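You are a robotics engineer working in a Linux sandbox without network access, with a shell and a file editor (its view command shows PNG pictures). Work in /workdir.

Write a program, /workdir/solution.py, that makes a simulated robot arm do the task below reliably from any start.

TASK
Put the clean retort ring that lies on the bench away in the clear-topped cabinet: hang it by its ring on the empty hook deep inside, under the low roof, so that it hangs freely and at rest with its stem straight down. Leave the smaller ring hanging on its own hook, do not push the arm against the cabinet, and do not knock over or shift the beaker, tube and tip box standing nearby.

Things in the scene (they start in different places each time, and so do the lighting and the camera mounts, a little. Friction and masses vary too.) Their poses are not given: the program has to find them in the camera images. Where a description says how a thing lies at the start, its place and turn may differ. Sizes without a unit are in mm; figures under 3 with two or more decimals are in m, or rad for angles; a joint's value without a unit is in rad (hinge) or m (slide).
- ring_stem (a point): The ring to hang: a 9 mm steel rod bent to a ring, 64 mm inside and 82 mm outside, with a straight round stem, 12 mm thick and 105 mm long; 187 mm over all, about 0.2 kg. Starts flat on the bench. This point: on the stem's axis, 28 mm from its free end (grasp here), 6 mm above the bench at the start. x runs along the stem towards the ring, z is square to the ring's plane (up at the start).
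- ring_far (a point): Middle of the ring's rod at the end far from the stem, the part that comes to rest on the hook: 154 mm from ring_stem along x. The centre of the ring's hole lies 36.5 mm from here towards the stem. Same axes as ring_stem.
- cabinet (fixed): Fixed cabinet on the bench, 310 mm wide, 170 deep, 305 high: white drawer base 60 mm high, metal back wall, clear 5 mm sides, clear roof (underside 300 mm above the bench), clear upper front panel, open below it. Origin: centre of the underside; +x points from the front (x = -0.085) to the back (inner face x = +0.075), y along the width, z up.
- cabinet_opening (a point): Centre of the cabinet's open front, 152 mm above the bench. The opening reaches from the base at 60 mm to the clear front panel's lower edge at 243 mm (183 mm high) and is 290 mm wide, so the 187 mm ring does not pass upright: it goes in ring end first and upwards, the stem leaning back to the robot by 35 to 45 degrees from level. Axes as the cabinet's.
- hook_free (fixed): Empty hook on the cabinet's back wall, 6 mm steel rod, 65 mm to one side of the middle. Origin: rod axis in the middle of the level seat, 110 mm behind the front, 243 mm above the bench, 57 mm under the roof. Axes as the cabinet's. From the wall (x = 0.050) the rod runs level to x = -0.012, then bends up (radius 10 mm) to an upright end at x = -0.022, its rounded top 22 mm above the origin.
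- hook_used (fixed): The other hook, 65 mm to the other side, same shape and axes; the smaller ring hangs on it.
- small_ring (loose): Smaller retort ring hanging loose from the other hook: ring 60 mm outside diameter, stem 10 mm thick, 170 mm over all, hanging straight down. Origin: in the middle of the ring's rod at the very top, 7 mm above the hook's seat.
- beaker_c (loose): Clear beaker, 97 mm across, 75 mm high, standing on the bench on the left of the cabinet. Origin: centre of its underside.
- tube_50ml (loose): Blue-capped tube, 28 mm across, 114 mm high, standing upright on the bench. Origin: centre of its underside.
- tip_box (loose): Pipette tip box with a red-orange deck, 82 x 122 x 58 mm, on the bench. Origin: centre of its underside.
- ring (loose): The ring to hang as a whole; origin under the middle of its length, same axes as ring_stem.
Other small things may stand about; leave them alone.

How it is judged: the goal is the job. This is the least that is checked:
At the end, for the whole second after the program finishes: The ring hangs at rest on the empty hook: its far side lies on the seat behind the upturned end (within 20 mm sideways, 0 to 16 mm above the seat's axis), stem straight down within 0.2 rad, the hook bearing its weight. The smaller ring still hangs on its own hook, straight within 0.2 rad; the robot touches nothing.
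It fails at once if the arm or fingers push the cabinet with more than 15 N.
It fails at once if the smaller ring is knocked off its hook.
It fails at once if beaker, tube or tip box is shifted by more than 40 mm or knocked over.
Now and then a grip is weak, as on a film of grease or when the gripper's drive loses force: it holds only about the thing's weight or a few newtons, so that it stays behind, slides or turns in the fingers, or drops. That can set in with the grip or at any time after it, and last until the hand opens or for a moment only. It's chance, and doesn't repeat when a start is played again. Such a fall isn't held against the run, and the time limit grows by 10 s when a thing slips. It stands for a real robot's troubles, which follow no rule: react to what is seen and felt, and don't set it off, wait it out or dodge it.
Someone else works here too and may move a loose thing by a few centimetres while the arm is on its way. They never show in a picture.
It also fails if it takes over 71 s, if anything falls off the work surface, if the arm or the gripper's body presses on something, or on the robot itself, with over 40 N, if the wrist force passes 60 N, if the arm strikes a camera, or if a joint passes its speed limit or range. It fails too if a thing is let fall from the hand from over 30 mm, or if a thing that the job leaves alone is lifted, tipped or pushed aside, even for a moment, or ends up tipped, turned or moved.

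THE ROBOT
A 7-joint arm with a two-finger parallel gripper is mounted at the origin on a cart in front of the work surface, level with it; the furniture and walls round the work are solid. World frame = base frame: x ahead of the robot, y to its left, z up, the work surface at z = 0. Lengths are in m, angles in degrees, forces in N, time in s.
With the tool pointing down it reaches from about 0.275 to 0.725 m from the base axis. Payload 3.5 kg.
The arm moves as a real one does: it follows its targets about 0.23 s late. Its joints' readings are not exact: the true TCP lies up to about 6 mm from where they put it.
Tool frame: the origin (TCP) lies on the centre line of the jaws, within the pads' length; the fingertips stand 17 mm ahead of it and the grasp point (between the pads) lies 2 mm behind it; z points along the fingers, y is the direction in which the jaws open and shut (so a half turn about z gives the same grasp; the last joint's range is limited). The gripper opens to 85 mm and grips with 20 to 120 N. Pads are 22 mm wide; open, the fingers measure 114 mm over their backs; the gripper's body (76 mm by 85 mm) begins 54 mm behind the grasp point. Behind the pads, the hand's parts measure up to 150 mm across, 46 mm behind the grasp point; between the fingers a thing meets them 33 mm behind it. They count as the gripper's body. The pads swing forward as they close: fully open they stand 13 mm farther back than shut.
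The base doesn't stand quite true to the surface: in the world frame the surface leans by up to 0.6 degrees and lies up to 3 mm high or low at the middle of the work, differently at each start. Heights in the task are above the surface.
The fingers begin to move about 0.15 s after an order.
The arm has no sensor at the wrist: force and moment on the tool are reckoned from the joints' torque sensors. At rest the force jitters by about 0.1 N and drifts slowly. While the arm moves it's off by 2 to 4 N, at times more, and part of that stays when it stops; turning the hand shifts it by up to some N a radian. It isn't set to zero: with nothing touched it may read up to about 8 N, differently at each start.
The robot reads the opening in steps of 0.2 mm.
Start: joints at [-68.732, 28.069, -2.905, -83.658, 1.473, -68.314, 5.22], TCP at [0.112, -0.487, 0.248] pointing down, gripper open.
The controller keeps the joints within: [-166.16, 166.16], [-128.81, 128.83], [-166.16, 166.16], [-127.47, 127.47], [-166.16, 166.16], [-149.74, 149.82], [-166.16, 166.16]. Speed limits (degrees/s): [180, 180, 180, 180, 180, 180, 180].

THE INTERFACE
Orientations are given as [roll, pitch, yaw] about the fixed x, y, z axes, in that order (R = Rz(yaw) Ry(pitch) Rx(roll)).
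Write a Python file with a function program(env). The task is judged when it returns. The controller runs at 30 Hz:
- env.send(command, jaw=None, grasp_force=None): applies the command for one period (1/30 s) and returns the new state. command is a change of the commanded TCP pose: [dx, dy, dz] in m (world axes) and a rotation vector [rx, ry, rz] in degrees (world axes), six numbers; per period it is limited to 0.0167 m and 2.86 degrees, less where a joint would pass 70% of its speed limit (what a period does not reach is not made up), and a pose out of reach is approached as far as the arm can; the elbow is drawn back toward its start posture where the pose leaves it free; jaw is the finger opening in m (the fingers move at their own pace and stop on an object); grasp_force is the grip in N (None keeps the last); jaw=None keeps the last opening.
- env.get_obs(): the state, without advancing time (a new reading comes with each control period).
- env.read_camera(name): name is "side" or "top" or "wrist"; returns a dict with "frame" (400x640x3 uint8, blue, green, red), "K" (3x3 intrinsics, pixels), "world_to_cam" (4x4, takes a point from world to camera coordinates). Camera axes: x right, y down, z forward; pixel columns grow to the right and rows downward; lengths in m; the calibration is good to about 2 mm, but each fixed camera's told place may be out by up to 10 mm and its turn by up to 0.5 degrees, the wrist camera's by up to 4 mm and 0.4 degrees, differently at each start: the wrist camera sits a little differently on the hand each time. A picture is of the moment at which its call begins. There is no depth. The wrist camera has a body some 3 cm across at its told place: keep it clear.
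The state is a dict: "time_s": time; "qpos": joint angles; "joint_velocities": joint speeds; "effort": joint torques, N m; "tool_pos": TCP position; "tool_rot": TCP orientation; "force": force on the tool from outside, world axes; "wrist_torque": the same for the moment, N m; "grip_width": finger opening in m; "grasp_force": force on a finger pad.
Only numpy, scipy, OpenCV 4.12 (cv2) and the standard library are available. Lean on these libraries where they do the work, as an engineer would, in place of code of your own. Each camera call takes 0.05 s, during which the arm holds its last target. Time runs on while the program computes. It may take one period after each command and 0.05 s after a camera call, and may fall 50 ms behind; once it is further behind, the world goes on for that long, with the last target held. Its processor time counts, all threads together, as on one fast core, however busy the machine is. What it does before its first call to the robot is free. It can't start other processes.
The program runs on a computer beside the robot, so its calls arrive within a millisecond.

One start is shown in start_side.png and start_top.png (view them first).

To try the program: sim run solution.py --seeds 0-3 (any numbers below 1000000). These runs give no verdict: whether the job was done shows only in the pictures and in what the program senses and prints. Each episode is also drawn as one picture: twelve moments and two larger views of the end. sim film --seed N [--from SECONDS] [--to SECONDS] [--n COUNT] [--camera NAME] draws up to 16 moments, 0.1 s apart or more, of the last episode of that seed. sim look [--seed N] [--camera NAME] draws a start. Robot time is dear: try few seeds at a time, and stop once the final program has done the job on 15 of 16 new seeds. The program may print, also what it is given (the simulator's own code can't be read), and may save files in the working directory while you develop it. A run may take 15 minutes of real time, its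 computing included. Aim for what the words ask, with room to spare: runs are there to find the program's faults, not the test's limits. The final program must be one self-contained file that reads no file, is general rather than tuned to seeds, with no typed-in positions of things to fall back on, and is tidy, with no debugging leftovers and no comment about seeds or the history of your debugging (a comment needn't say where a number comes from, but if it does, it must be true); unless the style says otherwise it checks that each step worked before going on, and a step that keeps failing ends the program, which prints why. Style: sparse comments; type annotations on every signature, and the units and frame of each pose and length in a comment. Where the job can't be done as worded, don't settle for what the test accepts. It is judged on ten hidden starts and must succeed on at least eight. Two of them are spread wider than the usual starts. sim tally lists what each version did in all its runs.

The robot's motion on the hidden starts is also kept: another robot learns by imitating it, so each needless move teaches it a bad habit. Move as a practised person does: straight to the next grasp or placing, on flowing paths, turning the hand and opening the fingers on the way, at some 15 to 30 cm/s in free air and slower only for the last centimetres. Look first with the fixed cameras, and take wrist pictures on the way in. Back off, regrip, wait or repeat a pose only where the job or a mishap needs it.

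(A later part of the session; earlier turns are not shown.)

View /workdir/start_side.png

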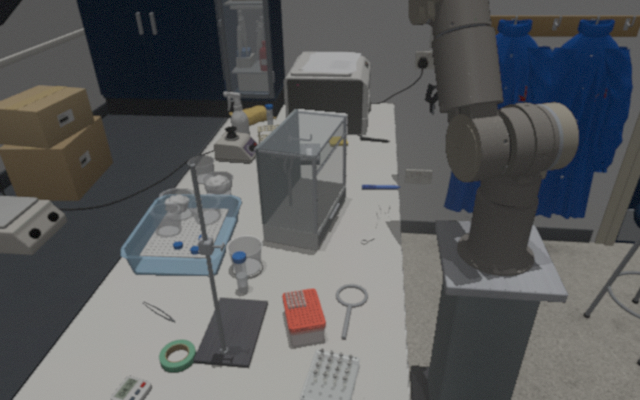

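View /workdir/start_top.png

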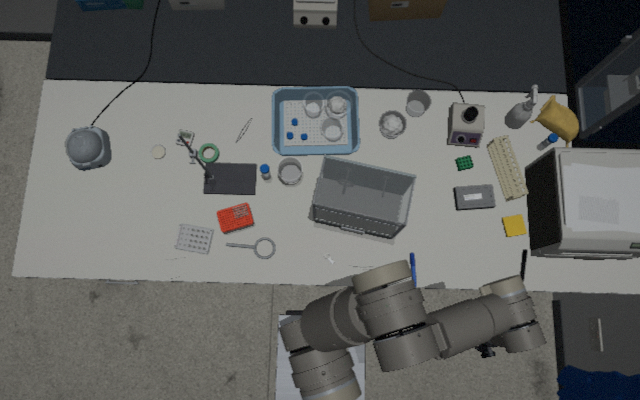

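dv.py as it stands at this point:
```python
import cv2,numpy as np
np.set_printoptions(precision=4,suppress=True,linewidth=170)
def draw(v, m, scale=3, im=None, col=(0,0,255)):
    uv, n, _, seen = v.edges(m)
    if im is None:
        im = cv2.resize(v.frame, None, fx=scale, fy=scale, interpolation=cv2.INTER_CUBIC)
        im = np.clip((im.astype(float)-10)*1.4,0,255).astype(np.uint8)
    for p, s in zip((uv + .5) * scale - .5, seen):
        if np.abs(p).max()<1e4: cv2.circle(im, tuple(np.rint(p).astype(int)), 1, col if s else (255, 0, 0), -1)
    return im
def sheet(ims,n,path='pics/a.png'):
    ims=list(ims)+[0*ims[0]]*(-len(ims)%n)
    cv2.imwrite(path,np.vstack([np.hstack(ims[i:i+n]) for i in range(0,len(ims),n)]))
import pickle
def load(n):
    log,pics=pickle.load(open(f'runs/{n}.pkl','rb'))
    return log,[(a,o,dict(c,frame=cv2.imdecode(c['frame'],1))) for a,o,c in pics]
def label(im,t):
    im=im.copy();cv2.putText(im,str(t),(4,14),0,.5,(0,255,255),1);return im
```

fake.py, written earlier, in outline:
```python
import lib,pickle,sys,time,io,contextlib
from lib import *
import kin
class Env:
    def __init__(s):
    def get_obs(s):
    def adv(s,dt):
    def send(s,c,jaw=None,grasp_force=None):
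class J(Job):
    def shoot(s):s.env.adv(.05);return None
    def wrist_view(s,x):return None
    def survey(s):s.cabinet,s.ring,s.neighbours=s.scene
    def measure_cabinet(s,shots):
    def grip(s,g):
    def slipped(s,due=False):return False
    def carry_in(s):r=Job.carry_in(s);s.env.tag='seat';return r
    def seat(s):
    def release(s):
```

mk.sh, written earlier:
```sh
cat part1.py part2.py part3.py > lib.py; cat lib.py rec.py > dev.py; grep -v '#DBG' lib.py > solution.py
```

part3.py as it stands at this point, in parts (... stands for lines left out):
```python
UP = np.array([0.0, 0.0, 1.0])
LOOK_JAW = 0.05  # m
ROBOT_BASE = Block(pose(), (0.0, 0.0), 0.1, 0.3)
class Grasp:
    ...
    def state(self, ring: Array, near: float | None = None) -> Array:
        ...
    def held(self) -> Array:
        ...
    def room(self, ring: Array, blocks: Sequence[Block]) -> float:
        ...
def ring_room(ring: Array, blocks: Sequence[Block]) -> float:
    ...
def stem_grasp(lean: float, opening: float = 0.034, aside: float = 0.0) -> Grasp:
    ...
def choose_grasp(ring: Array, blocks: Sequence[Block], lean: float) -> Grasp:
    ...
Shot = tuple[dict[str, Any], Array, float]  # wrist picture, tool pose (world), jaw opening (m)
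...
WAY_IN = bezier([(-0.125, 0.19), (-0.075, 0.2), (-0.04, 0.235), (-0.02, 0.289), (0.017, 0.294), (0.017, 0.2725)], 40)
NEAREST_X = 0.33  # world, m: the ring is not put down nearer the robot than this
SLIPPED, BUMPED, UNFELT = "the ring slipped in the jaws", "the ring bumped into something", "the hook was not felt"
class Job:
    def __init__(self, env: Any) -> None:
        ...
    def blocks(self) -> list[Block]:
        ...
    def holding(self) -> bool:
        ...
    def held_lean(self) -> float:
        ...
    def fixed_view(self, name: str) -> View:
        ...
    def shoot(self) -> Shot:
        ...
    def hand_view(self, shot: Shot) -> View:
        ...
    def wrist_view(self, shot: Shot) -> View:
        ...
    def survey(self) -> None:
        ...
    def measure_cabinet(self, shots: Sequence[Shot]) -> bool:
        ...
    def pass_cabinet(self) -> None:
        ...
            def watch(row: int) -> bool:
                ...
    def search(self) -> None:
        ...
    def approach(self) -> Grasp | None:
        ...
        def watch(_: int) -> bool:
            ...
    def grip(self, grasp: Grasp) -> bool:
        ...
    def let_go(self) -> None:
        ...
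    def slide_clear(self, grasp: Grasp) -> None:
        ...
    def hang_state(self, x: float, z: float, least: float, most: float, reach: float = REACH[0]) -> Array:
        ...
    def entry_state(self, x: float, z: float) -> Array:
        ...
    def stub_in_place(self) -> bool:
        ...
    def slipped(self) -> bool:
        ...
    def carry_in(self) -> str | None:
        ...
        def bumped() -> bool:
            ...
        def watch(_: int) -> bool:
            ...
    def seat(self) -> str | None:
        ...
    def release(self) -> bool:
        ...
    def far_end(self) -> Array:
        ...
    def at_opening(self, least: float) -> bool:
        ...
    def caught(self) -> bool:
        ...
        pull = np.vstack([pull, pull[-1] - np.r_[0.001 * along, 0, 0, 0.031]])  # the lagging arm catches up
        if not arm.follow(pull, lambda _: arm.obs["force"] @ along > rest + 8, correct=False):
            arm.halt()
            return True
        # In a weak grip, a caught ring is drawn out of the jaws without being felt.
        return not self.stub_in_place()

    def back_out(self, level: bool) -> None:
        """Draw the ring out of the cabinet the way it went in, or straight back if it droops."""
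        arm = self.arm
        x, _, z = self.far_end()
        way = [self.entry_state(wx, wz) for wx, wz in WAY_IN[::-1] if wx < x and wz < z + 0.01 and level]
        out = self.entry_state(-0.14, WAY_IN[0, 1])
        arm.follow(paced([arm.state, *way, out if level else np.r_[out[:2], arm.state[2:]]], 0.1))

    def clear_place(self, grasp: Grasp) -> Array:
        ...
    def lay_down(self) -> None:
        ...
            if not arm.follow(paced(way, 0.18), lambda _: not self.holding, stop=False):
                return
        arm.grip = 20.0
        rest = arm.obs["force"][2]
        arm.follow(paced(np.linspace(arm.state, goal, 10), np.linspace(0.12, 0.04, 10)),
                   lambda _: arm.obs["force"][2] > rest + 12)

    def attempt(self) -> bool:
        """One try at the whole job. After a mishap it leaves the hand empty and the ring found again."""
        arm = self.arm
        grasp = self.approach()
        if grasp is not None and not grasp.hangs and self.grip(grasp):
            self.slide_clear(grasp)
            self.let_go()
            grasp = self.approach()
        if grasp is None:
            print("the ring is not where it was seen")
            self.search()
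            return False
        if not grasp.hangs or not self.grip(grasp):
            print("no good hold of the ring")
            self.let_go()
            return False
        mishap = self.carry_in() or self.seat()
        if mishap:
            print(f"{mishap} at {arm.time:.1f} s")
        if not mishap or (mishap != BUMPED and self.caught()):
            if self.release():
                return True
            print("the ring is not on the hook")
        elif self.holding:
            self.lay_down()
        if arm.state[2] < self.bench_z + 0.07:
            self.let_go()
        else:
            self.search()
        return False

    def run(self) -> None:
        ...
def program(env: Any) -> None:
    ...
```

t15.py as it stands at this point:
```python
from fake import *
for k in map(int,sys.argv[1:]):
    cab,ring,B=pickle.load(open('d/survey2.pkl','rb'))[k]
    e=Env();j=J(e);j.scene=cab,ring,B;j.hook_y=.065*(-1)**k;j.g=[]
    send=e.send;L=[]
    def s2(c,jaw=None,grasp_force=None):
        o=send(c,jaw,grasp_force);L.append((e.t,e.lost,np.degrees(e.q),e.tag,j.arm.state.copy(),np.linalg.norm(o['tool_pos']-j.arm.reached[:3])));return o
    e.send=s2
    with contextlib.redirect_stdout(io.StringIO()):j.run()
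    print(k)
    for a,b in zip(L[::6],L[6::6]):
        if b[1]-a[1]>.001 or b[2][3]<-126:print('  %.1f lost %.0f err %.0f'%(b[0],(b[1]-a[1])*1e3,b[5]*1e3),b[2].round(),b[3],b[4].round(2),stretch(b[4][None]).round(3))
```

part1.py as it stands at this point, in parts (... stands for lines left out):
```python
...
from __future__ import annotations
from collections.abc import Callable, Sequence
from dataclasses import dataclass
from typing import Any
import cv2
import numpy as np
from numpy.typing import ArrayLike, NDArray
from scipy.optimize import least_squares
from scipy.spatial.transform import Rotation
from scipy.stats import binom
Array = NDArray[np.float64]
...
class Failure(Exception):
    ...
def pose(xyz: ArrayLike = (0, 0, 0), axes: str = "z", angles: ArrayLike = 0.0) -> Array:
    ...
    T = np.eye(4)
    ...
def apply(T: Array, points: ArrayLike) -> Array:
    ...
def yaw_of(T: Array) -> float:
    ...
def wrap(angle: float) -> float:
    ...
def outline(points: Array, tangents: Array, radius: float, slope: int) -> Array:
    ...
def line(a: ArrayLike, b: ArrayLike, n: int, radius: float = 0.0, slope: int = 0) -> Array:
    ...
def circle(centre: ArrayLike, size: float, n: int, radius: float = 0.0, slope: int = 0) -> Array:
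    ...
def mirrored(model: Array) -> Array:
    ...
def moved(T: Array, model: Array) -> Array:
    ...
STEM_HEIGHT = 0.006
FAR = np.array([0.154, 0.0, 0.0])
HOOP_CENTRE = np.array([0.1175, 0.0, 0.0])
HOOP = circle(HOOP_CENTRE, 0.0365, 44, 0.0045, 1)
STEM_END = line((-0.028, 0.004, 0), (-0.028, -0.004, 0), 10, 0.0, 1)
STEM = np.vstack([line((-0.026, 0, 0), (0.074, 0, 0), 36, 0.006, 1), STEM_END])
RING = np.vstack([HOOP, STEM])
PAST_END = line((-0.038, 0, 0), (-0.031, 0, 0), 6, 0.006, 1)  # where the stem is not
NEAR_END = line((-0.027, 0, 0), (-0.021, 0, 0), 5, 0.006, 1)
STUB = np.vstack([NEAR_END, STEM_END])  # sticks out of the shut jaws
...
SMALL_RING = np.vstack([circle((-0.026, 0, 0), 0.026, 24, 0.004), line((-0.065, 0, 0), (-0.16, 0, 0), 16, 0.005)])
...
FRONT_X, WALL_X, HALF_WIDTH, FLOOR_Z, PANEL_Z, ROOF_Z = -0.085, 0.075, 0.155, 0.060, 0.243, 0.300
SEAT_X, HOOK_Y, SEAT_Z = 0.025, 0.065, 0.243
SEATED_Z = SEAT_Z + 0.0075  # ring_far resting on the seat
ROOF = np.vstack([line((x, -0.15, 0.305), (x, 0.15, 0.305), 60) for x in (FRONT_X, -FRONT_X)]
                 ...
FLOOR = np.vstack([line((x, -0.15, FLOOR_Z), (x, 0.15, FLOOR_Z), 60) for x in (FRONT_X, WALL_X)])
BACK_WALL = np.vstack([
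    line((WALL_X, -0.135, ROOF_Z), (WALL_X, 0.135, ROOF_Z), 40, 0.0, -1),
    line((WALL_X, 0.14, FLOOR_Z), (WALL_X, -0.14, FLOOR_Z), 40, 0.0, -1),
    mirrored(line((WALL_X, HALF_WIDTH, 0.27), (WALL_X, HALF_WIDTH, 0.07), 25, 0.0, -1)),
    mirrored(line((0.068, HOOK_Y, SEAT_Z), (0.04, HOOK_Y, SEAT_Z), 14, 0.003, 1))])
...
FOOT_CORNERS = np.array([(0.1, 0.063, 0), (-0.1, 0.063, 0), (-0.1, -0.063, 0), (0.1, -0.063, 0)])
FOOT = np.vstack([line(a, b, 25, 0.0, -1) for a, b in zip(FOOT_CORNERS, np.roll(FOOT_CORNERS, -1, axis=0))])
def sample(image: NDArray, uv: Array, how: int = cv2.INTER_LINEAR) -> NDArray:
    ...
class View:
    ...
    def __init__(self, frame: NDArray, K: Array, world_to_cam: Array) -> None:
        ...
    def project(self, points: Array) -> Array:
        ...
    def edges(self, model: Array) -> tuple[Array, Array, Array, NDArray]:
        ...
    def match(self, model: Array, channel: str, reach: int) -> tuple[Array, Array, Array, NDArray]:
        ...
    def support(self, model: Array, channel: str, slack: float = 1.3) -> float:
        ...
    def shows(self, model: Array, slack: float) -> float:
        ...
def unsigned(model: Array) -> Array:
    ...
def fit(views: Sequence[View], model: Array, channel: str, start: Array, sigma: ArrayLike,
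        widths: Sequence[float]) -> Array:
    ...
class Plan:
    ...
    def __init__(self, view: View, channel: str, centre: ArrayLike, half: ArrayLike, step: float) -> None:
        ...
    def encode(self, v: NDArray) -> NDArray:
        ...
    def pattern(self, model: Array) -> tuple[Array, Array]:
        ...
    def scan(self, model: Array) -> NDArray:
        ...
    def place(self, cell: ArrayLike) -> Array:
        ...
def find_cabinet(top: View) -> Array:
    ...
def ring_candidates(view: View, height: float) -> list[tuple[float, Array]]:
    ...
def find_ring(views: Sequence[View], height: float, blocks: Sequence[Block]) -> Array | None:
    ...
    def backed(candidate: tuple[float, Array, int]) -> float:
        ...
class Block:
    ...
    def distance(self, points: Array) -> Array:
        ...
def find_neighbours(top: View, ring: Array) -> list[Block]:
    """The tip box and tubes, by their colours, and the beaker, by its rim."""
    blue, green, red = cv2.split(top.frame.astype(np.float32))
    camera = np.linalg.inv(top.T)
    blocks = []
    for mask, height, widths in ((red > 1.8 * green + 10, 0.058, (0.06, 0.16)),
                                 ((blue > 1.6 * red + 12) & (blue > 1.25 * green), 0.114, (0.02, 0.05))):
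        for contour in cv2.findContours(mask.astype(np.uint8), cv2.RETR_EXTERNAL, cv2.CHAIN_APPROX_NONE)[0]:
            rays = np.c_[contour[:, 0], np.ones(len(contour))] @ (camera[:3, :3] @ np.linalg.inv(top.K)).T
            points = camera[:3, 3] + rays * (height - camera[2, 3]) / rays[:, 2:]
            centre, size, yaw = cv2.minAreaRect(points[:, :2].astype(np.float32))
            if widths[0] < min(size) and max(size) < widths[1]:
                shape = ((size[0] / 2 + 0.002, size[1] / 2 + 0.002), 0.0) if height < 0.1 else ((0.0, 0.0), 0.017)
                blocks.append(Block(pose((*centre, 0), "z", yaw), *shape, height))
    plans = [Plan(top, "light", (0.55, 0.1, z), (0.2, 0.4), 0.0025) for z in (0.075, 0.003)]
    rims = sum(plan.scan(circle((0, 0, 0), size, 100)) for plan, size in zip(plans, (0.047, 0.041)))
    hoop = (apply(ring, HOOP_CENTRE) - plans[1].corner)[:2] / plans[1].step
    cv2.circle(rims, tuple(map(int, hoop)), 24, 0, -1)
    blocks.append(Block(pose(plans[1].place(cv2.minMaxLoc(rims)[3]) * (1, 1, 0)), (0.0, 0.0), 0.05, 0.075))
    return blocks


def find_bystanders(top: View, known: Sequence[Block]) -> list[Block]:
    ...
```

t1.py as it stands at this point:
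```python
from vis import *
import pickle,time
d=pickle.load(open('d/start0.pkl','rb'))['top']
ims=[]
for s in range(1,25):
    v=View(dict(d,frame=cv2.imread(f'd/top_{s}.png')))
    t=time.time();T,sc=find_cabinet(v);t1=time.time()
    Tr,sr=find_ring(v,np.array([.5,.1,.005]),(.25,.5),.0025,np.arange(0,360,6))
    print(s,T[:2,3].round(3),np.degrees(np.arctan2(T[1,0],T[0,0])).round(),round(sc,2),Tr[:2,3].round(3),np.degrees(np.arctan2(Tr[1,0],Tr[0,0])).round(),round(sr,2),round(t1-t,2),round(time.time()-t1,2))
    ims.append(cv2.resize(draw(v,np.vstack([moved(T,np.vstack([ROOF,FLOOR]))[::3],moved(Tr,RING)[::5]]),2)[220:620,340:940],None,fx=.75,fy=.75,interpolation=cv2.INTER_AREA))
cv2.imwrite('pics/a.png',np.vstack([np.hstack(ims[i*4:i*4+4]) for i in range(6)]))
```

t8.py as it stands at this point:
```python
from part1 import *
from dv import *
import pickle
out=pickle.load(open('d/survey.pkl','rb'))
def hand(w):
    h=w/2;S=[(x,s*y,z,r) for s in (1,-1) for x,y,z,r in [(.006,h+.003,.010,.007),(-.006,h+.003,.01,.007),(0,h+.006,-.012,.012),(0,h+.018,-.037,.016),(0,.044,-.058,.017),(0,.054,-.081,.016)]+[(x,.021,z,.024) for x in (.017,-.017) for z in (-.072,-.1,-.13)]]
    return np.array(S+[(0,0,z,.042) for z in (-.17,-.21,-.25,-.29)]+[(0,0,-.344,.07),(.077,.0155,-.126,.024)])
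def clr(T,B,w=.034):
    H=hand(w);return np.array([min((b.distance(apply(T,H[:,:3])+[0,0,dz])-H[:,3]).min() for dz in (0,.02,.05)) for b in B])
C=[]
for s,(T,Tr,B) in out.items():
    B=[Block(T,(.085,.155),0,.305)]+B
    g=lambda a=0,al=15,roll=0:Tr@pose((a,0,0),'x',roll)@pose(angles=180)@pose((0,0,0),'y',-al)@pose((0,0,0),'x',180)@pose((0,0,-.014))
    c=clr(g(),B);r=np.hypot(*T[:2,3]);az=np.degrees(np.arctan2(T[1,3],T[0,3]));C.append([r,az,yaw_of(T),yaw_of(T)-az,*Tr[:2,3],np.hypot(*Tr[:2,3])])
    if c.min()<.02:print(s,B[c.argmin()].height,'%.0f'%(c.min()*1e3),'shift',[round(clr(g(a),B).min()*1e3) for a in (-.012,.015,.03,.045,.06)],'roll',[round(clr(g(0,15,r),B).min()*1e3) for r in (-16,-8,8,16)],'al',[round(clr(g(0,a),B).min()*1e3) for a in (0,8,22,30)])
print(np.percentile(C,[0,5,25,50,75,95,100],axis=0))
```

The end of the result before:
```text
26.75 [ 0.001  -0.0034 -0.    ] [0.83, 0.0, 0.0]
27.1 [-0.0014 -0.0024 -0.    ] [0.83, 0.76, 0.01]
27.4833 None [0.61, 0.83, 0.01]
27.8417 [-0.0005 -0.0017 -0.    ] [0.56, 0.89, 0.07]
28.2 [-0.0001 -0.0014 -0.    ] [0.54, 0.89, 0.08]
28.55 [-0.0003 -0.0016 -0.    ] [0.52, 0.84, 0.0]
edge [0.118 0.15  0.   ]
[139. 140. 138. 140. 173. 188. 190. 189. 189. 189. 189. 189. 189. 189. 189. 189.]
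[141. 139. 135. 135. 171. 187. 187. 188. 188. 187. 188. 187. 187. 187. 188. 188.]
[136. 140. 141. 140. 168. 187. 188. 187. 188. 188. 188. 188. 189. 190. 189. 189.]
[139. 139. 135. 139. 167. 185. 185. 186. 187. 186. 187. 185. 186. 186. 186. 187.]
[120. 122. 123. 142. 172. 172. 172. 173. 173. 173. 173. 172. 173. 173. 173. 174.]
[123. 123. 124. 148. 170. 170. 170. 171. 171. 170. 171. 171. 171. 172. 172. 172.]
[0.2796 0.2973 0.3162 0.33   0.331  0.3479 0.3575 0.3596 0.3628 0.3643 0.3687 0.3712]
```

```bash
cd /workdir && cat > emu.sh <<'E'
# usage: emu.sh NAME TRIGGER DURATION SEED
cat lib.py > emu_$1.py
cat >> emu_$1.py <<F

_init = Job.__init__
def _weak(job, env):
    class W:
        t0 = None; done = False; grip_t = None
        def get_obs(s): return env.get_obs()
        def read_camera(s, n): return env.read_camera(n)
        def send(s, c, jaw=None, grasp_force=None):
            t = job.arm.time
            if jaw: s.grip_t = None; s.done |= s.t0 is not None
            elif s.grip_t is None: s.grip_t = t
            if not jaw and not s.done and s.t0 is None and job.held[2, 2] < 0:
                x, y, z = job.far_end(); dt = t - s.grip_t
                if $2: s.t0 = t; print('WEAK', t, x, y, z)
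            if s.t0 is not None and not s.done and t < s.t0 + $3: jaw = 0.0112
            o = env.send(c, jaw=jaw, grasp_force=grasp_force)
            if s.t0 and t < s.t0 + .8 and round(t*30) % 3 == 0: print('   ', round(t, 2), o['grip_width'], round(o['grasp_force'], 1))
            return o
    _init(job, W())
Job.__init__ = _weak
F
cat rec.py >> emu_$1.py
sim run emu_$1.py --seeds $4 | awk '/  hang/{n++; if(n%6)next} /^    (foot|rack|ring sc|hook ev)/{next} {print}'
E
sh emu.sh a "dt > 2.2" 99 21
```

```text
seed 21: stopped at 11.07 s: the force at the wrist passed 60 N (11.07 s, 0.56 s of it while the program computed)
  peaks (forces smoothed over 0.04 s; joint_speed as a share of its limit): {'wrist_N': 60.81, 'joint_speed': 0.66}
  printed:
    mount [ 0.0008 -0.0012 -0.0031] cab [ 0.5643 -0.1836  0.0079] -8.9 [0.93 0.93 0.75]
      track 3.93 h 0.279 None
      track 4.28 h 0.208 (array([ 1.5,  1.8, -0. ]), -1.7)
      track 4.63 h 0.141 (array([-0.6, -0.2, -0. ]), -0.2)
      track 4.98 h 0.076 (array([-0.1, -0.3, -0. ]), -0.0)
      track 5.33 h 0.036 (array([ 0.1, -0.2, -0. ]), -0.0)
    touch 6.52 [-0.  0. -0.] Grasp(spot=(-0.003232679981523618, 0.0), lean=14.232679981523617, opening=0.034, aside=0, hangs=True) [  23.   45.    9. -106.  -32.  -39.  138.]
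    grip 0.007968 88.26498078517034 [-2.7805  1.0565 -0.8496]
    held [-0.0004  0.      0.    ]
    WEAK 8.7333 -0.15505111204075853 0.23637926002882736 0.13983073592334408
        8.8 0.007968 88.2
    the ring slipped in the jaws at 8.9 s
        8.9 0.011122 15.3
        9.0 0.011288 12.4
        9.1 0.011288 8.6
        9.29 0.011288 8.6
        9.39 0.011288 8.7
        9.49 0.011288 8.7
    saved 77550
seed 21 drawn, picture: /workdir/pics/film_24_21.png
1 run
```

```bash
cd /workdir && sim film --seed 21 --camera side --from 8.6 --to 11.1 --n 12; python3 - <<'E'
from dv import *
log,pics=load(77550)
for o,c,j in log[::2]:
    if o['time_s']>8.6: print(round(o['time_s'],2),o['tool_pos'],o['tool_rot'].round(),o['grip_width'],round(o['grasp_force'],1),o['force'].round(1))
E
```

```text
picture: /workdir/pics/part_5_21.png
8.63 [ 0.3587 -0.027   0.1453] [ 180.   -8. -127.] 0.007968 88.2 [-2.6 -0.  -2.8]
8.7 [ 0.3512 -0.0362  0.1471] [ 180.   -9. -130.] 0.007968 88.2 [-1.9  1.  -2.5]
8.77 [ 0.3432 -0.0469  0.1484] [ 180.  -10. -133.] 0.007968 88.2 [-1.2  2.  -1.1]
8.83 [ 0.334  -0.0591  0.1489] [ 180.  -11. -136.] 0.007968 88.2 [-2.1  0.7 -2.6]
8.9 [ 0.3243 -0.0722  0.149 ] [ 180.  -12. -140.] 0.009462 49.1 [-2.6  2.  -2.6]
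8.97 [ 0.3161 -0.0856  0.1493] [ 180.  -12. -144.] 0.011288 12.6 [-2.4  1.8 -2.2]
9.03 [ 0.3092 -0.0987  0.1499] [ 180.  -12. -148.] 0.011288 12.4 [-3.   0.5 -2.7]
9.1 [ 0.3044 -0.1075  0.1506] [ 180.  -12. -151.] 0.011288 11.8 [-2.6 -0.1 -1.9]
9.29 [ 0.2986 -0.1151  0.1501] [ 180.  -12. -154.] 0.011288 8.6 [-3.5  0.4  0.5]
9.36 [ 0.2982 -0.1156  0.1497] [ 180.  -12. -154.] 0.011288 8.6 [-2.9  0.8  0.8]
9.43 [ 0.2981 -0.1162  0.1493] [ 180.  -12. -154.] 0.011288 8.7 [-3.9  0.2  2.5]
9.49 [ 0.2985 -0.1176  0.1485] [ 180.  -12. -154.] 0.011288 9.0 [-8.  -1.5  8.4]
9.56 [ 0.3011 -0.1188  0.1466] [ 180.  -13. -153.] 0.011288 8.2 [-9.2 -1.7  8.5]
9.62 [ 0.3053 -0.1196  0.1434] [-180.  -13. -151.] 0.011288 6.5 [-8.9 -3.3  7.2]
9.69 [ 0.3111 -0.12    0.1386] [-180.  -14. -148.] 0.011288 2.1 [-6.1 -0.   3.8]
9.76 [ 0.3183 -0.119   0.132 ] [-180.  -16. -145.] 0.011122 0.0 [-3.8  0.4 -0.1]
9.82 [ 0.3245 -0.1176  0.1241] [-180.  -17. -142.] 0.011122 0.0 [-4.1  0.1 -0.4]
9.89 [ 0.3312 -0.1158  0.1153] [-180.  -18. -138.] 0.011122 0.0 [-3.8  0.3 -0.3]
9.96 [ 0.3394 -0.1146  0.1068] [-180.  -18. -134.] 0.011122 0.0 [-2.5  1.1 -0.7]
10.03 [ 0.3463 -0.114   0.0984] [-180.  -17. -131.] 0.011122 0.0 [-2.9  2.5  1.5]
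10.09 [ 0.3522 -0.1144  0.0903] [-180.  -16. -128.] 0.011122 0.0 [-3.2  0.6  1.6]
10.16 [ 0.3561 -0.1151  0.0826] [-180.  -15. -127.] 0.011122 0.0 [-3.5  0.4 -0.2]
10.22 [ 0.3584 -0.1156  0.0753] [-180.  -15. -126.] 0.011122 0.0 [-3.3  0.9 -0.2]
10.29 [ 0.3597 -0.1162  0.0684] [-180.  -15. -125.] 0.011122 0.0 [-1.2  0.8 -0.6]
10.36 [ 0.3603 -0.1166  0.0621] [-180.  -14. -125.] 0.011122 0.0 [-2.4  0.8 -0.4]
10.43 [ 0.3601 -0.1165  0.0561] [-180.  -14. -125.] 0.011122 0.0 [-2.8 -0.2  0.2]
10.49 [ 0.3594 -0.1162  0.0506] [ 180.  -14. -125.] 0.011122 0.0 [-2.8 -1.2 -0.3]
10.56 [ 0.3589 -0.1159  0.0456] [ 180.  -14. -124.] 0.011122 0.0 [-1.6 -0.7 -0.1]
10.62 [ 0.3586 -0.1158  0.0413] [ 180.  -14. -124.] 0.011122 0.0 [-1.8  0.   0.4]
10.69 [ 0.3583 -0.1164  0.0377] [ 180.  -14. -125.] 0.011122 0.0 [-2.1  0.7  0.6]
10.76 [ 0.3581 -0.117   0.0346] [ 180.  -14. -125.] 0.011122 0.0 [-1.7  0.8  1.1]
10.82 [ 0.3578 -0.1173  0.0319] [ 180.  -14. -125.] 0.011122 0.0 [-3.6  0.6  1.8]
10.89 [ 0.3578 -0.1176  0.0301] [ 180.  -14. -125.] 0.011122 7.6 [-2.4  3.  19.2]
10.96 [ 0.3579 -0.1179  0.0296] [ 180.  -14. -125.] 0.011122 15.3 [-2.2  8.2 37.6]
11.03 [ 0.3563 -0.1172  0.0291] [ 180.  -14. -125.] 0.016932 30.3 [-12.6  24.3  57.9]
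```

View /workdir/pics/part_5_21.png

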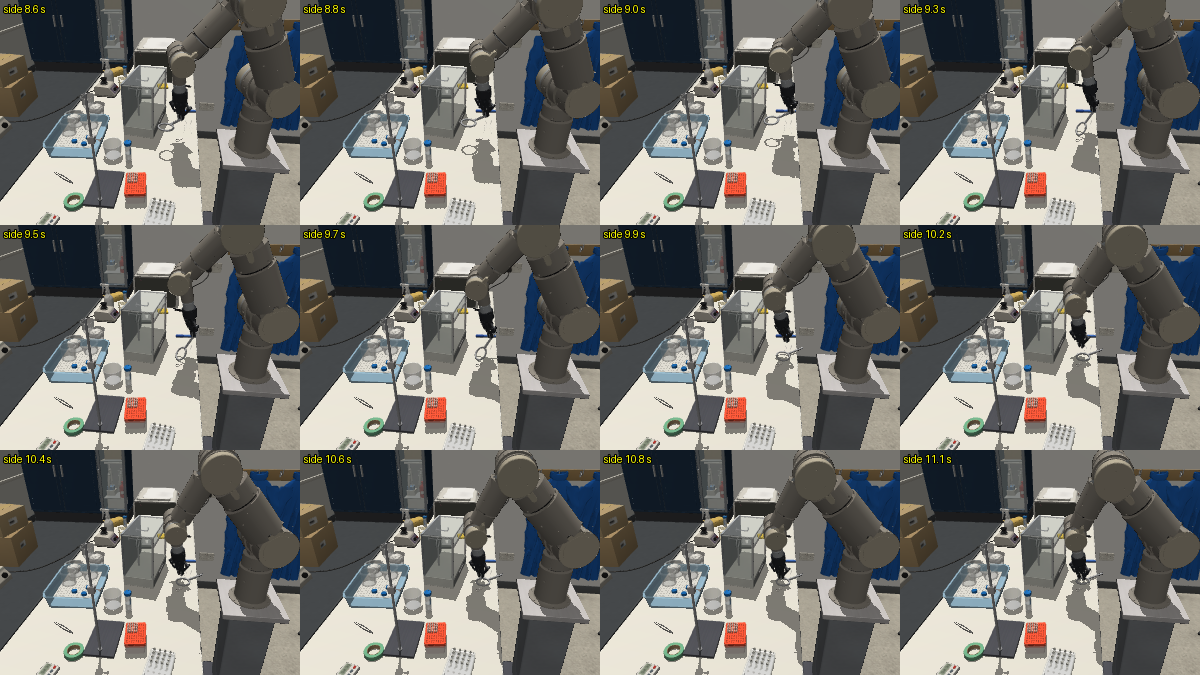

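```bash
cd /workdir && python3 - <<'E'
s=open('part3.py').read()
a=s.index("    def back_out("); b=s.index("    def attempt(")
s=s[:a]+'''    def back_out(self) -> None:
        """Draw the ring out of the cabinet the way it went in."""
        x, _, z = self.far_end()
        way = [self.entry_state(wx, wz) for wx, wz in WAY_IN[:0:-1] if wx < x and wz < z + 0.01]
        self.arm.follow(paced([self.arm.state, *way, self.entry_state(*WAY_IN[0])], 0.1), lambda _: not self.holding)

    def way_down(self, turn: float, drag: float) -> tuple[float, Array, Array]:
        """Cost, path and final ring pose of laying the ring flat, turned (degrees) and dragged (m) by its stem.

        The hand swings about the spot where a drooping hoop would rest, so it never pushes the stem through the jaws.
        """
        start, grasp = self.arm.state, stem_grasp(self.held_lean)
        low = grasp.state(pose((0, 0, self.bench_z + STEM_HEIGHT)))[2]
        share = np.linspace(0, 1, 16)
        early, late = 1 - (1 - share) ** 2, share**2
        heights = start[2] + (min(low + 0.016, start[2]) - start[2]) * late
        spans = np.sqrt(np.maximum(FAR[0] ** 2 - (heights - low) ** 2, 0))
        headings = start[3] + turn * early
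        backward = np.c_[np.cos(np.radians(headings)), np.sin(np.radians(headings))]
        hoops = start[:2] - spans[0] * backward[0] + drag * early[:, None] * backward
        path = np.c_[hoops + spans[:, None] * backward, heights, headings, start[4] + (grasp.lean - start[4]) * late]
        ring = tool_pose(path[-1]) @ self.held
        ring[2, 3] = self.bench_z + STEM_HEIGHT
        swept = clearance(path, np.vstack([hand_spheres(0.028), ring_spheres(self.held)]), self.blocks).min(1)
        resting = np.c_[hoops + 0.03 * backward, 0 * share]
        trailed = np.min([block.distance(resting) for block in self.blocks], axis=0) - 0.04
        faults = [min(gaps[0], 0.02) - gaps.min() for gaps in (swept, trailed, stretch(path) - REACH[0])]
        faults += [0.3 * (0.02 - swept[-1]), NEAREST_X - min(ring[0, 3], hoops[-1, 0]),
                   0.0002 * abs(grasp.state(ring, headings[-1])[3] - headings[-1])]
        return 0.001 * abs(turn) + drag + 20 * np.maximum(faults, 0).sum(), path, ring

    def lay_down(self) -> None:
        """Lay a ring that has moved in the jaws flat on a clear piece of bench."""
        arm = self.arm
        if self.at_opening(FRONT_X - 0.03):
            self.back_out()
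        for least in (0.0, 0.04, 0.08):
            if not self.holding:
                return
            ways = [self.way_down(turn, least + drag) for turn in range(-90, 91, 15) for drag in (0.0, 0.04, 0.09, 0.15)]
            cost, path, self.ring = min(ways, key=lambda way: way[0])
            print("lay", arm.time, round(cost, 3), path[0], path[-1])  #DBG
            arm.grip, rest = GRIP / 2, arm.obs["force"]
            if arm.follow(paced(path, np.linspace(0.14, 0.06, len(path))),
                          lambda _: not self.holding or np.linalg.norm(arm.obs["force"] - rest) > 15):
                arm.wait(0.15)
                arm.feel(arm.state[2] - self.bench_z - TIP_Z - 0.008, 0.016, 3.0)
                arm.halt()
                return
            arm.halt()
        if self.holding:
            raise Failure("the ring cannot be laid down for a new grip")

'''+s[b:]
open('part3.py','w').write(s)
s=open('emu.sh').read()
s=s.replace("            return o\n","            if s.t0 and t > s.t0 + .3 and o['grasp_force'] < .3 and not s.done: s.done = True; print('GONE', t)\n            return o\n")
open('emu.sh','w').write(s)
E
sh mk.sh; cat > t19.py <<'E'
from fake import *
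def run(a):
    k,dt=a
    cab,ring,B=pickle.load(open('d/survey2.pkl','rb'))[k]
    e=Env();j=J(e);j.scene=cab,ring,B;j.hook_y=.065*(-1)**k;j.g=[]
    t0=[]
    def sl():
        t0.append(e.t);return e.t>t0[0]+dt
    j.slipped=sl
    f=io.StringIO()
    with contextlib.redirect_stdout(f):
        j.survey();j.pass_cabinet();g=j.approach()
        if not g.hangs:return
        j.grip(g);j.carry_in();n=len(e.log);t=e.t;l=e.lost;c=time.process_time();j.lay_down();c=time.process_time()-c
    Q=np.degrees([l[1] for l in e.log[n:]]);r=j.ring
    try:g2=choose_grasp(r,j.blocks,j.lean).hangs
    except Failure:g2='FAIL'
    cost=[x for x in f.getvalue().splitlines() if x.startswith('lay')][0].split()[2]
    return f'{k} dt {dt} cost {cost} T {e.t-t:.1f} lost {(e.lost-l)*1e3:.0f} q4 {Q[:,3].min():.0f} q7 {Q[:,6].min():.0f} {Q[:,6].max():.0f} ring {r[:2,3].round(2)} {yaw_of(r):.0f} room {ring_room(r,j.blocks)*1e3:.0f} {g2}',float(cost),g2
from multiprocessing import Pool
R=[r for r in Pool(4).map(run,[(k,dt) for k in range(1,131,3) if k not in (82,103) for dt in (.3,1,2,3.5,5)]) if r]
print(len(R),sum(r[2]!=True for r in R))
for i,r in enumerate(R):
    if r[1]>.3 or r[2]!=True or i<10:print(r[0])
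E
OMP_NUM_THREADS=1 OPENBLAS_NUM_THREADS=1 python3 t19.py
```

```text
175 0
1 dt 0.3 cost 0.0 T 1.3 lost 0 q4 -94 q7 109 114 ring [0.56 0.13] 118 room 71 True
1 dt 1 cost 0.0 T 2.6 lost 0 q4 -102 q7 123 127 ring [0.46 0.01] 81 room 67 True
1 dt 2 cost 0.03 T 2.8 lost 0 q4 -111 q7 106 131 ring [ 0.35 -0.23] 58 room 69 True
1 dt 3.5 cost 0.06 T 4.6 lost 0 q4 -114 q7 86 123 ring [ 0.36 -0.36] 57 room 50 True
1 dt 5 cost 0.06 T 5.5 lost 0 q4 -114 q7 86 131 ring [ 0.36 -0.36] 57 room 50 True
4 dt 0.3 cost 0.04 T 1.7 lost 0 q4 -106 q7 144 152 ring [0.36 0.21] 90 room 43 True
4 dt 1 cost 0.015 T 2.7 lost 0 q4 -115 q7 136 151 ring [0.34 0.06] 71 room 109 True
4 dt 2 cost 0.09 T 3.9 lost 0 q4 -116 q7 81 162 ring [ 0.35 -0.24] 87 room 86 True
4 dt 3.5 cost 0.09 T 5.6 lost 0 q4 -116 q7 81 162 ring [ 0.34 -0.27] 81 room 87 True
4 dt 5 cost 0.09 T 6.1 lost 0 q4 -116 q7 81 162 ring [ 0.34 -0.27] 81 room 87 True
22 dt 2 cost 0.364 T 4.0 lost 0 q4 -117 q7 79 160 ring [ 0.32 -0.28] 81 room 94 True
22 dt 3.5 cost 0.323 T 5.7 lost 0 q4 -117 q7 79 160 ring [ 0.32 -0.28] 81 room 91 True
22 dt 5 cost 0.323 T 6.0 lost 0 q4 -116 q7 79 160 ring [ 0.32 -0.28] 81 room 91 True
37 dt 3.5 cost 0.32 T 5.1 lost 0 q4 -113 q7 63 127 ring [ 0.32 -0.43] 78 room 50 True
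37 dt 5 cost 0.32 T 6.0 lost 0 q4 -113 q7 63 127 ring [ 0.32 -0.43] 78 room 50 True
67 dt 2 cost 1.307 T 3.9 lost 0 q4 -114 q7 69 146 ring [ 0.27 -0.42] 74 room 68 True
67 dt 3.5 cost 1.573 T 5.5 lost 0 q4 -114 q7 68 139 ring [ 0.26 -0.43] 69 room 64 True
67 dt 5 cost 1.573 T 6.0 lost 0 q4 -114 q7 68 139 ring [ 0.26 -0.43] 69 room 64 True
79 dt 5 cost 2.088 T 5.2 lost 0 q4 -120 q7 50 131 ring [ 0.3  -0.33] 95 room 94 True
109 dt 5 cost 0.789 T 4.1 lost 0 q4 -119 q7 68 134 ring [ 0.32 -0.21] 91 room 120 True
112 dt 3.5 cost 1.925 T 5.5 lost 298 q4 -127 q7 166 166 ring [0.39 0.15] -111 room 111 True
112 dt 5 cost 1.925 T 6.6 lost 299 q4 -127 q7 166 166 ring [0.39 0.15] -111 room 111 True
```

```bash
cd /workdir && python3 - <<'E'
s=open('part3.py').read()
s=s.replace("+ drag * early[:, None] * backward","+ drag * (early if drag > 0 else late**2)[:, None] * backward")
s=s.replace("0.0002 * abs(grasp.state","0.002 * abs(grasp.state")
s=s.replace("return 0.001 * abs(turn) + drag + 20","return 0.001 * abs(turn) + abs(drag) + 20")
s=s.replace("""            ways = [self.way_down(turn, least + drag) for turn in range(-90, 91, 15) for drag in (0.0, 0.04, 0.09, 0.15)]""","""            ways = [self.way_down(turn, least + drag) for turn in range(-120, 121, 20)
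                    for drag in (0.0, 0.04, 0.09, 0.15, -0.06, -0.13, -0.2)]""")
s=s.replace("""        The hand swings about the spot where a drooping hoop would rest, so it never pushes the stem through the jaws.
""","""        The hand swings about the spot where a drooping hoop would rest. It pushes (a negative drag) only once the
        stem is shallow, as a steep one would be driven through the jaws.
""")
open('part3.py','w').write(s)
s=open('part1.py').read()
a=s.index("    for mask, height, widths in"); b=s.index("    plans = [Plan(top, \"light\", (0.55, 0.1, z)")
s=s[:a]+'''    orange, azure = red > 1.8 * green + 10, (blue > 1.6 * red + 12) & (blue > 1.25 * green)
    for mask, height, least, most in ((orange, 0.058, (0.06, 0.06), (0.16, 0.16)),
                                      (azure, 0.114, (0.02, 0.02), (0.05, 0.05)),
                                      (azure, 0.012, (0.005, 0.06), (0.03, 0.2))):
        for contour in cv2.findContours(mask.astype(np.uint8), cv2.RETR_EXTERNAL, cv2.CHAIN_APPROX_NONE)[0]:
            rays = np.c_[contour[:, 0], np.ones(len(contour))] @ (camera[:3, :3] @ np.linalg.inv(top.K)).T
            points = camera[:3, 3] + rays * (height - camera[2, 3]) / rays[:, 2:]
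            centre, size, yaw = cv2.minAreaRect(points[:, :2].astype(np.float32))
            if np.all(np.sort(size) > least) and np.all(np.sort(size) < most):
                shape = ((size[0] / 2 + 0.002, size[1] / 2 + 0.002), 0.0) if height < 0.1 else ((0.0, 0.0), 0.017)
                blocks.append(Block(pose((*centre, 0), "z", yaw), *shape, height))
'''+s[b:]
s=s.replace('"""The tip box and tubes, by their colours,','"""The tip box, tubes and pens, by their colours,')
open('part1.py','w').write(s)
E
sh mk.sh; cat > t20.py <<'E'
from lib import *
import pickle,io,contextlib,collections
d=pickle.load(open('d/start0.pkl','rb'))['top']
S=pickle.load(open('d/survey.pkl','rb'));out={};C=collections.Counter()
for s in range(1,131):
    v=View(cv2.imread(f'd/top_{s}.png'),d['K'],d['world_to_cam'])
    with contextlib.redirect_stdout(io.StringIO()):
        B=find_neighbours(v,S[s][1]);B+=find_bystanders(v,B+[ROBOT_BASE,Block(S[s][0],(.085,.155),0,.305)])
    out[s]=(S[s][0],S[s][1],B);P=[b for b in B if b.height==.012];C[len(P),len(B)]+=1
    if s<8 or len(P)>1:print(s,[(b.T[:2,3].round(2),np.round(b.half,3)) for b in P])
print(C);pickle.dump(out,open('d/survey2.pkl','wb'))
E
python3 t20.py; OMP_NUM_THREADS=1 OPENBLAS_NUM_THREADS=1 python3 t19.py
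```

```text
1 [(array([ 0.36, -0.32]), array([0.065, 0.008])), (array([1.44, 0.96]), array([0.047, 0.016]))]
2 [(array([ 0.36, -0.33]), array([0.063, 0.009]))]
3 [(array([ 0.34, -0.32]), array([0.063, 0.009]))]
4 [(array([ 0.33, -0.33]), array([0.066, 0.009]))]
5 [(array([ 0.34, -0.32]), array([0.065, 0.009]))]
6 [(array([ 0.33, -0.3 ]), array([0.066, 0.008]))]
7 [(array([ 0.35, -0.3 ]), array([0.067, 0.009])), (array([1.45, 0.99]), array([0.016, 0.058]))]
9 [(array([ 0.32, -0.32]), array([0.008, 0.064])), (array([1.45, 0.87]), array([0.079, 0.007]))]
10 [(array([ 0.4 , -0.31]), array([0.038, 0.007])), (array([ 1.01, -1.22]), array([0.016, 0.032]))]
14 [(array([ 0.33, -0.33]), array([0.059, 0.008])), (array([ 0.86, -1.1 ]), array([0.037, 0.01 ]))]
15 [(array([ 0.32, -0.32]), array([0.064, 0.008])), (array([1.45, 0.88]), array([0.061, 0.011]))]
19 [(array([ 0.34, -0.31]), array([0.065, 0.008])), (array([ 0.87, -1.03]), array([0.015, 0.037]))]
33 [(array([ 0.29, -0.31]), array([0.008, 0.065])), (array([1.44, 0.88]), array([0.099, 0.016]))]
38 [(array([ 0.3 , -0.31]), array([0.007, 0.06 ])), (array([1.45, 0.93]), array([0.048, 0.007]))]
40 [(array([-0.11, -0.83]), array([0.038, 0.012])), (array([ 0.29, -0.31]), array([0.008, 0.065]))]
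45 [(array([ 0.33, -0.32]), array([0.064, 0.008])), (array([ 1.4 , -1.18]), array([0.035, 0.013]))]
47 [(array([ 0.33, -0.33]), array([0.066, 0.008])), (array([1.45, 0.95]), array([0.063, 0.007]))]
53 [(array([-0.11, -0.83]), array([0.054, 0.017])), (array([ 0.3 , -0.31]), array([0.008, 0.066]))]
58 [(array([ 0.4 , -0.31]), array([0.038, 0.006])), (array([1.45, 1.11]), array([0.088, 0.007]))]
60 [(array([ 0.31, -0.31]), array([0.008, 0.066])), (array([ 1.1 , -1.13]), array([0.015, 0.034])), (array([ 1.32, -1.16]), array([0.034, 0.017]))]
63 [(array([ 0.32, -0.33]), array([0.064, 0.008])), (array([1.4 , 0.98]), array([0.014, 0.041]))]
64 [(array([ 0.29, -0.32]), array([0.065, 0.009])), (array([1.44, 0.88]), array([0.097, 0.014]))]
73 [(array([ 0.36, -0.31]), array([0.056, 0.009])), (array([ 1.34, -1.  ]), array([0.01 , 0.043]))]
74 [(array([ 0.33, -0.32]), array([0.061, 0.008])), (array([ 0.84, -1.07]), array([0.016, 0.033]))]
80 [(array([ 0.33, -0.31]), array([0.063, 0.009])), (array([ 0.89, -1.05]), array([0.039, 0.012]))]
81 [(array([ 0.35, -0.31]), array([0.055, 0.008])), (array([1.45, 0.87]), array([0.044, 0.011])), (array([1.44, 0.97]), array([0.05 , 0.014]))]
90 [(array([ 0.33, -0.3 ]), array([0.066, 0.008])), (array([ 0.93, -1.21]), array([0.035, 0.016])), (array([ 1.24, -1.16]), array([0.014, 0.034])), (array([1.45, 0.97]), array([0.09 , 0.009]))]
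94 [(array([ 0.34, -0.32]), array([0.062, 0.009])), (array([1.45, 0.91]), array([0.098, 0.009]))]
97 [(array([ 0.32, -0.3 ]), array([0.064, 0.007])), (array([ 1.27, -1.09]), array([0.017, 0.033])), (array([ 1.36, -1.11]), array([0.014, 0.034]))]
98 [(array([ 0.34, -0.34]), array([0.063, 0.008])), (array([1.45, 1.03]), array([0.079, 0.011]))]
102 [(array([ 0.33, -0.33]), array([0.064, 0.008])), (array([1.44, 0.92]), array([0.101, 0.014]))]
106 [(array([ 0.32, -0.3 ]), array([0.066, 0.008])), (array([ 1.22, -1.  ]), array([0.015, 0.032])), (array([ 1.34, -1.23]), array([0.013, 0.043]))]
111 [(array([ 0.31, -0.33]), array([0.066, 0.008])), (array([ 1.16, -1.16]), array([0.011, 0.038]))]
112 [(array([ 0.31, -0.33]), array([0.06 , 0.008])), (array([ 1.31, -1.08]), array([0.015, 0.042]))]
117 [(array([ 0.3, -0.3]), array([0.008, 0.064])), (array([ 1.05, -1.14]), array([0.009, 0.036]))]
120 [(array([ 0.37, -0.32]), array([0.065, 0.009])), (array([1.45, 1.12]), array([0.073, 0.009]))]
121 [(array([ 0.36, -0.32]), array([0.049, 0.006])), (array([ 1.33, -0.96]), array([0.032, 0.015])), (array([ 1.39, -0.99]), array([0.035, 0.013]))]
126 [(array([ 0.38, -0.32]), array([0.062, 0.009])), (array([1.45, 1.09]), array([0.078, 0.009]))]
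Counter({(1, 8): 50, (1, 9): 22, (2, 9): 16, (1, 11): 9, (2, 10): 7, (1, 7): 5, (0, 7): 3, (3, 14): 3, (3, 15): 2, (2, 17): 1, (0, 8): 1, (2, 15): 1, (1, 15): 1, (1, 10): 1, (1, 13): 1, (1, 14): 1, (0, 9): 1, (4, 19): 1, (1, 19): 1, (2, 11): 1, (2, 14): 1, (1, 12): 1})
175 0
1 dt 0.3 cost 0.0 T 1.3 lost 0 q4 -94 q7 109 114 ring [0.56 0.13] 118 room 71 True
1 dt 1 cost 0.0 T 2.6 lost 0 q4 -102 q7 123 127 ring [0.46 0.01] 81 room 67 True
1 dt 2 cost 0.04 T 2.9 lost 0 q4 -111 q7 98 131 ring [ 0.37 -0.24] 68 room 34 True
1 dt 3.5 cost 0.465 T 4.3 lost 0 q4 -114 q7 114 166 ring [ 0.33 -0.12] -43 room 57 True
1 dt 5 cost 0.465 T 5.2 lost 0 q4 -114 q7 114 166 ring [ 0.33 -0.12] -43 room 57 True
4 dt 0.3 cost 0.04 T 1.7 lost 0 q4 -106 q7 144 152 ring [0.36 0.21] 90 room 43 True
4 dt 1 cost 0.02 T 2.8 lost 0 q4 -114 q7 132 151 ring [0.35 0.06] 76 room 108 True
4 dt 2 cost 0.1 T 4.1 lost 0 q4 -115 q7 73 162 ring [ 0.38 -0.24] 97 room 39 True
4 dt 3.5 cost 0.14 T 5.4 lost 0 q4 -116 q7 93 162 ring [ 0.33 -0.2 ] 71 room 83 True
4 dt 5 cost 0.14 T 6.0 lost 0 q4 -116 q7 93 162 ring [ 0.33 -0.2 ] 71 room 83 True
37 dt 3.5 cost 0.568 T 6.8 lost 0 q4 -113 q7 49 127 ring [ 0.34 -0.58] 88 room 69 True
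37 dt 5 cost 0.568 T 7.7 lost 0 q4 -113 q7 49 127 ring [ 0.34 -0.58] 88 room 69 True
67 dt 2 cost 0.725 T 4.9 lost 0 q4 -114 q7 84 146 ring [ 0.33 -0.23] 64 room 48 True
67 dt 3.5 cost 0.728 T 7.7 lost 0 q4 -114 q7 40 139 ring [ 0.36 -0.59] 99 room 30 True
67 dt 5 cost 0.728 T 8.2 lost 0 q4 -114 q7 40 139 ring [ 0.36 -0.59] 99 room 30 True
73 dt 3.5 cost 0.513 T 5.2 lost 0 q4 -112 q7 61 102 ring [ 0.38 -0.52] 77 room 44 True
73 dt 5 cost 0.513 T 6.4 lost 0 q4 -113 q7 62 121 ring [ 0.38 -0.52] 77 room 44 True
79 dt 5 cost 1.515 T 5.9 lost 0 q4 -119 q7 42 131 ring [ 0.36 -0.38] 105 room 42 True
109 dt 5 cost 0.574 T 4.4 lost 0 q4 -117 q7 45 134 ring [ 0.4  -0.19] 121 room 40 True
112 dt 3.5 cost 0.785 T 5.5 lost 0 q4 -122 q7 73 166 ring [ 0.34 -0.17] 99 room 61 True
112 dt 5 cost 0.785 T 6.6 lost 0 q4 -122 q7 73 166 ring [ 0.34 -0.17] 99 room 61 True
```

```bash
cd /workdir && python3 - <<'E'
s=open('part1.py').read()
s=s.replace("if np.all(np.sort(size) > least) and np.all(np.sort(size) < most):","if np.hypot(*centre) < 0.8 and np.all((least < np.sort(size)) & (np.sort(size) < most)):")
open('part1.py','w').write(s)
E
sh mk.sh; python3 t20.py | tail -1; sh emu.sh a "dt > 2.2" 99 21 > a.log & sh emu.sh c "x > 0.006 and abs(y) < .1" 99 0 > c.log & wait; cat a.log c.log
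```

```text
Counter({(1, 7): 114, (1, 6): 8, (0, 6): 5, (0, 5): 1, (1, 8): 1, (1, 5): 1})
seed 21: ran (26.89 s, 0.81 s of it while the program computed)
  peaks (forces smoothed over 0.04 s; joint_speed as a share of its limit): {'wrist_N': 27.05, 'joint_speed': 0.66}
  printed:
    mount [ 0.0008 -0.0012 -0.0031] cab [ 0.5643 -0.1836  0.008 ] -8.9 [0.94 0.94 0.74]
      track 3.92 h 0.279 None
      track 4.28 h 0.208 (array([ 1.6,  1.9, -0. ]), -1.7)
      track 4.62 h 0.141 (array([-0.6, -0.3, -0. ]), -0.1)
      track 4.97 h 0.076 (array([-0.1, -0.3, -0. ]), -0.1)
      track 5.33 h 0.036 (array([ 0.1, -0.1, -0. ]), -0.1)
    touch 6.51 [-0.  0. -0.] Grasp(spot=(-0.0032362248621559016, 0.0), lean=14.2362248621559, opening=0.034, aside=0, hangs=True) [  23.   45.    9. -106.  -32.  -39.  138.]
    grip 0.007968 88.2517964518047 [-2.8727  1.0751 -0.905 ]
    held [-0.0004  0.      0.    ]
    WEAK 8.725 -0.15501665802484865 0.23629673885345215 0.13978477217154428
        8.79 0.007968 88.2
    the ring slipped in the jaws at 8.9 s
    lay 8.8917 0.06 [   0.2996   -0.1171    0.1515 -154.5836   11.8412] [  0.3614  -0.2346   0.0371 -94.5836  14.2362]
        8.89 0.011288 12.4
        9.0 0.011288 12.4
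        9.1 0.011288 10.6
        9.2 0.011288 8.5
        9.3 0.011288 8.5
        9.4 0.011288 8.5
        9.5 0.011288 8.5
      track 13.20 h 0.050 (array([ 0.2, -1.6, -0. ]), 0.8)
      track 13.55 h 0.055 (array([-0.1, -0. , -0. ]), -0.0)
      track 13.90 h 0.022 (array([-0.,  0., -0.]), -0.2)
    touch 14.72 [ 0.     -0.      0.0023] Grasp(spot=(-0.0032362248621559016, 0.0), lean=14.2362248621559, opening=0.034, aside=0, hangs=True) [  -1.   49.  -19. -113.    0.  -17.   80.]
    grip 0.007968 88.98069935850799 [-1.9367 -1.3531  1.4596]
    held [-0.0003  0.      0.    ]
    seat 21.08 -0.003787065600806416 -30.11596111002145 [ -25.   24.   -5. -113.   41.  -19.  123.]
      hang 23.93 [ 0.0253 -0.0633  0.2506] [306.2865 264.4151]
      hang 24.83 [ 0.0221 -0.0633  0.2505] [306.6045 261.862 ]
    the ring hangs at rest on its hook
    saved 82404
seed 21 drawn, picture: /workdir/pics/film_25_21.png
1 run
seed 0: ran (18.44 s, 0.92 s of it while the program computed)
  peaks (forces smoothed over 0.04 s; joint_speed as a share of its limit): {'wrist_N': 15.19, 'joint_speed': 0.37}
  printed:
    mount [-0.0027  0.     -0.0035] cab [ 0.5819 -0.2446  0.0067] -20.2 [0.8 0.8 0.8]
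      track 4.07 h 0.246 None
      track 4.42 h 0.190 None
      track 4.77 h 0.135 (array([0.5, 0.8, 0. ]), 0.2)
      track 5.12 h 0.075 (array([ 0.5, -1.5, -0. ]), -0.0)
      track 5.47 h 0.036 (array([-0.1, -0.3, -0. ]), -0.0)
    touch 6.45 [0.     0.0001 0.0028] Grasp(spot=(-0.003000000000000001, 0.0), lean=14.0, opening=0.034, aside=0, hangs=True) [ 28.  48.   5. -99. -33. -30.  90.]
    grip 0.007968 88.20124983787537 [-4.1401  4.5576 -9.6382]
    held [0.0002 0.     0.    ]
    WEAK 12.3833 0.0071339042430472455 -0.06452941452388941 0.2810007458786884
    the ring slipped in the jaws at 12.6 s
        13.1 0.011288 12.4
    GONE 14.1
    search 14.7 None
    search 16.6667 None
    giving up: the ring is lost: it does not lie anywhere on the open bench
    saved 78771
seed 0 drawn, picture: /workdir/pics/film_26_0.png
1 run
```

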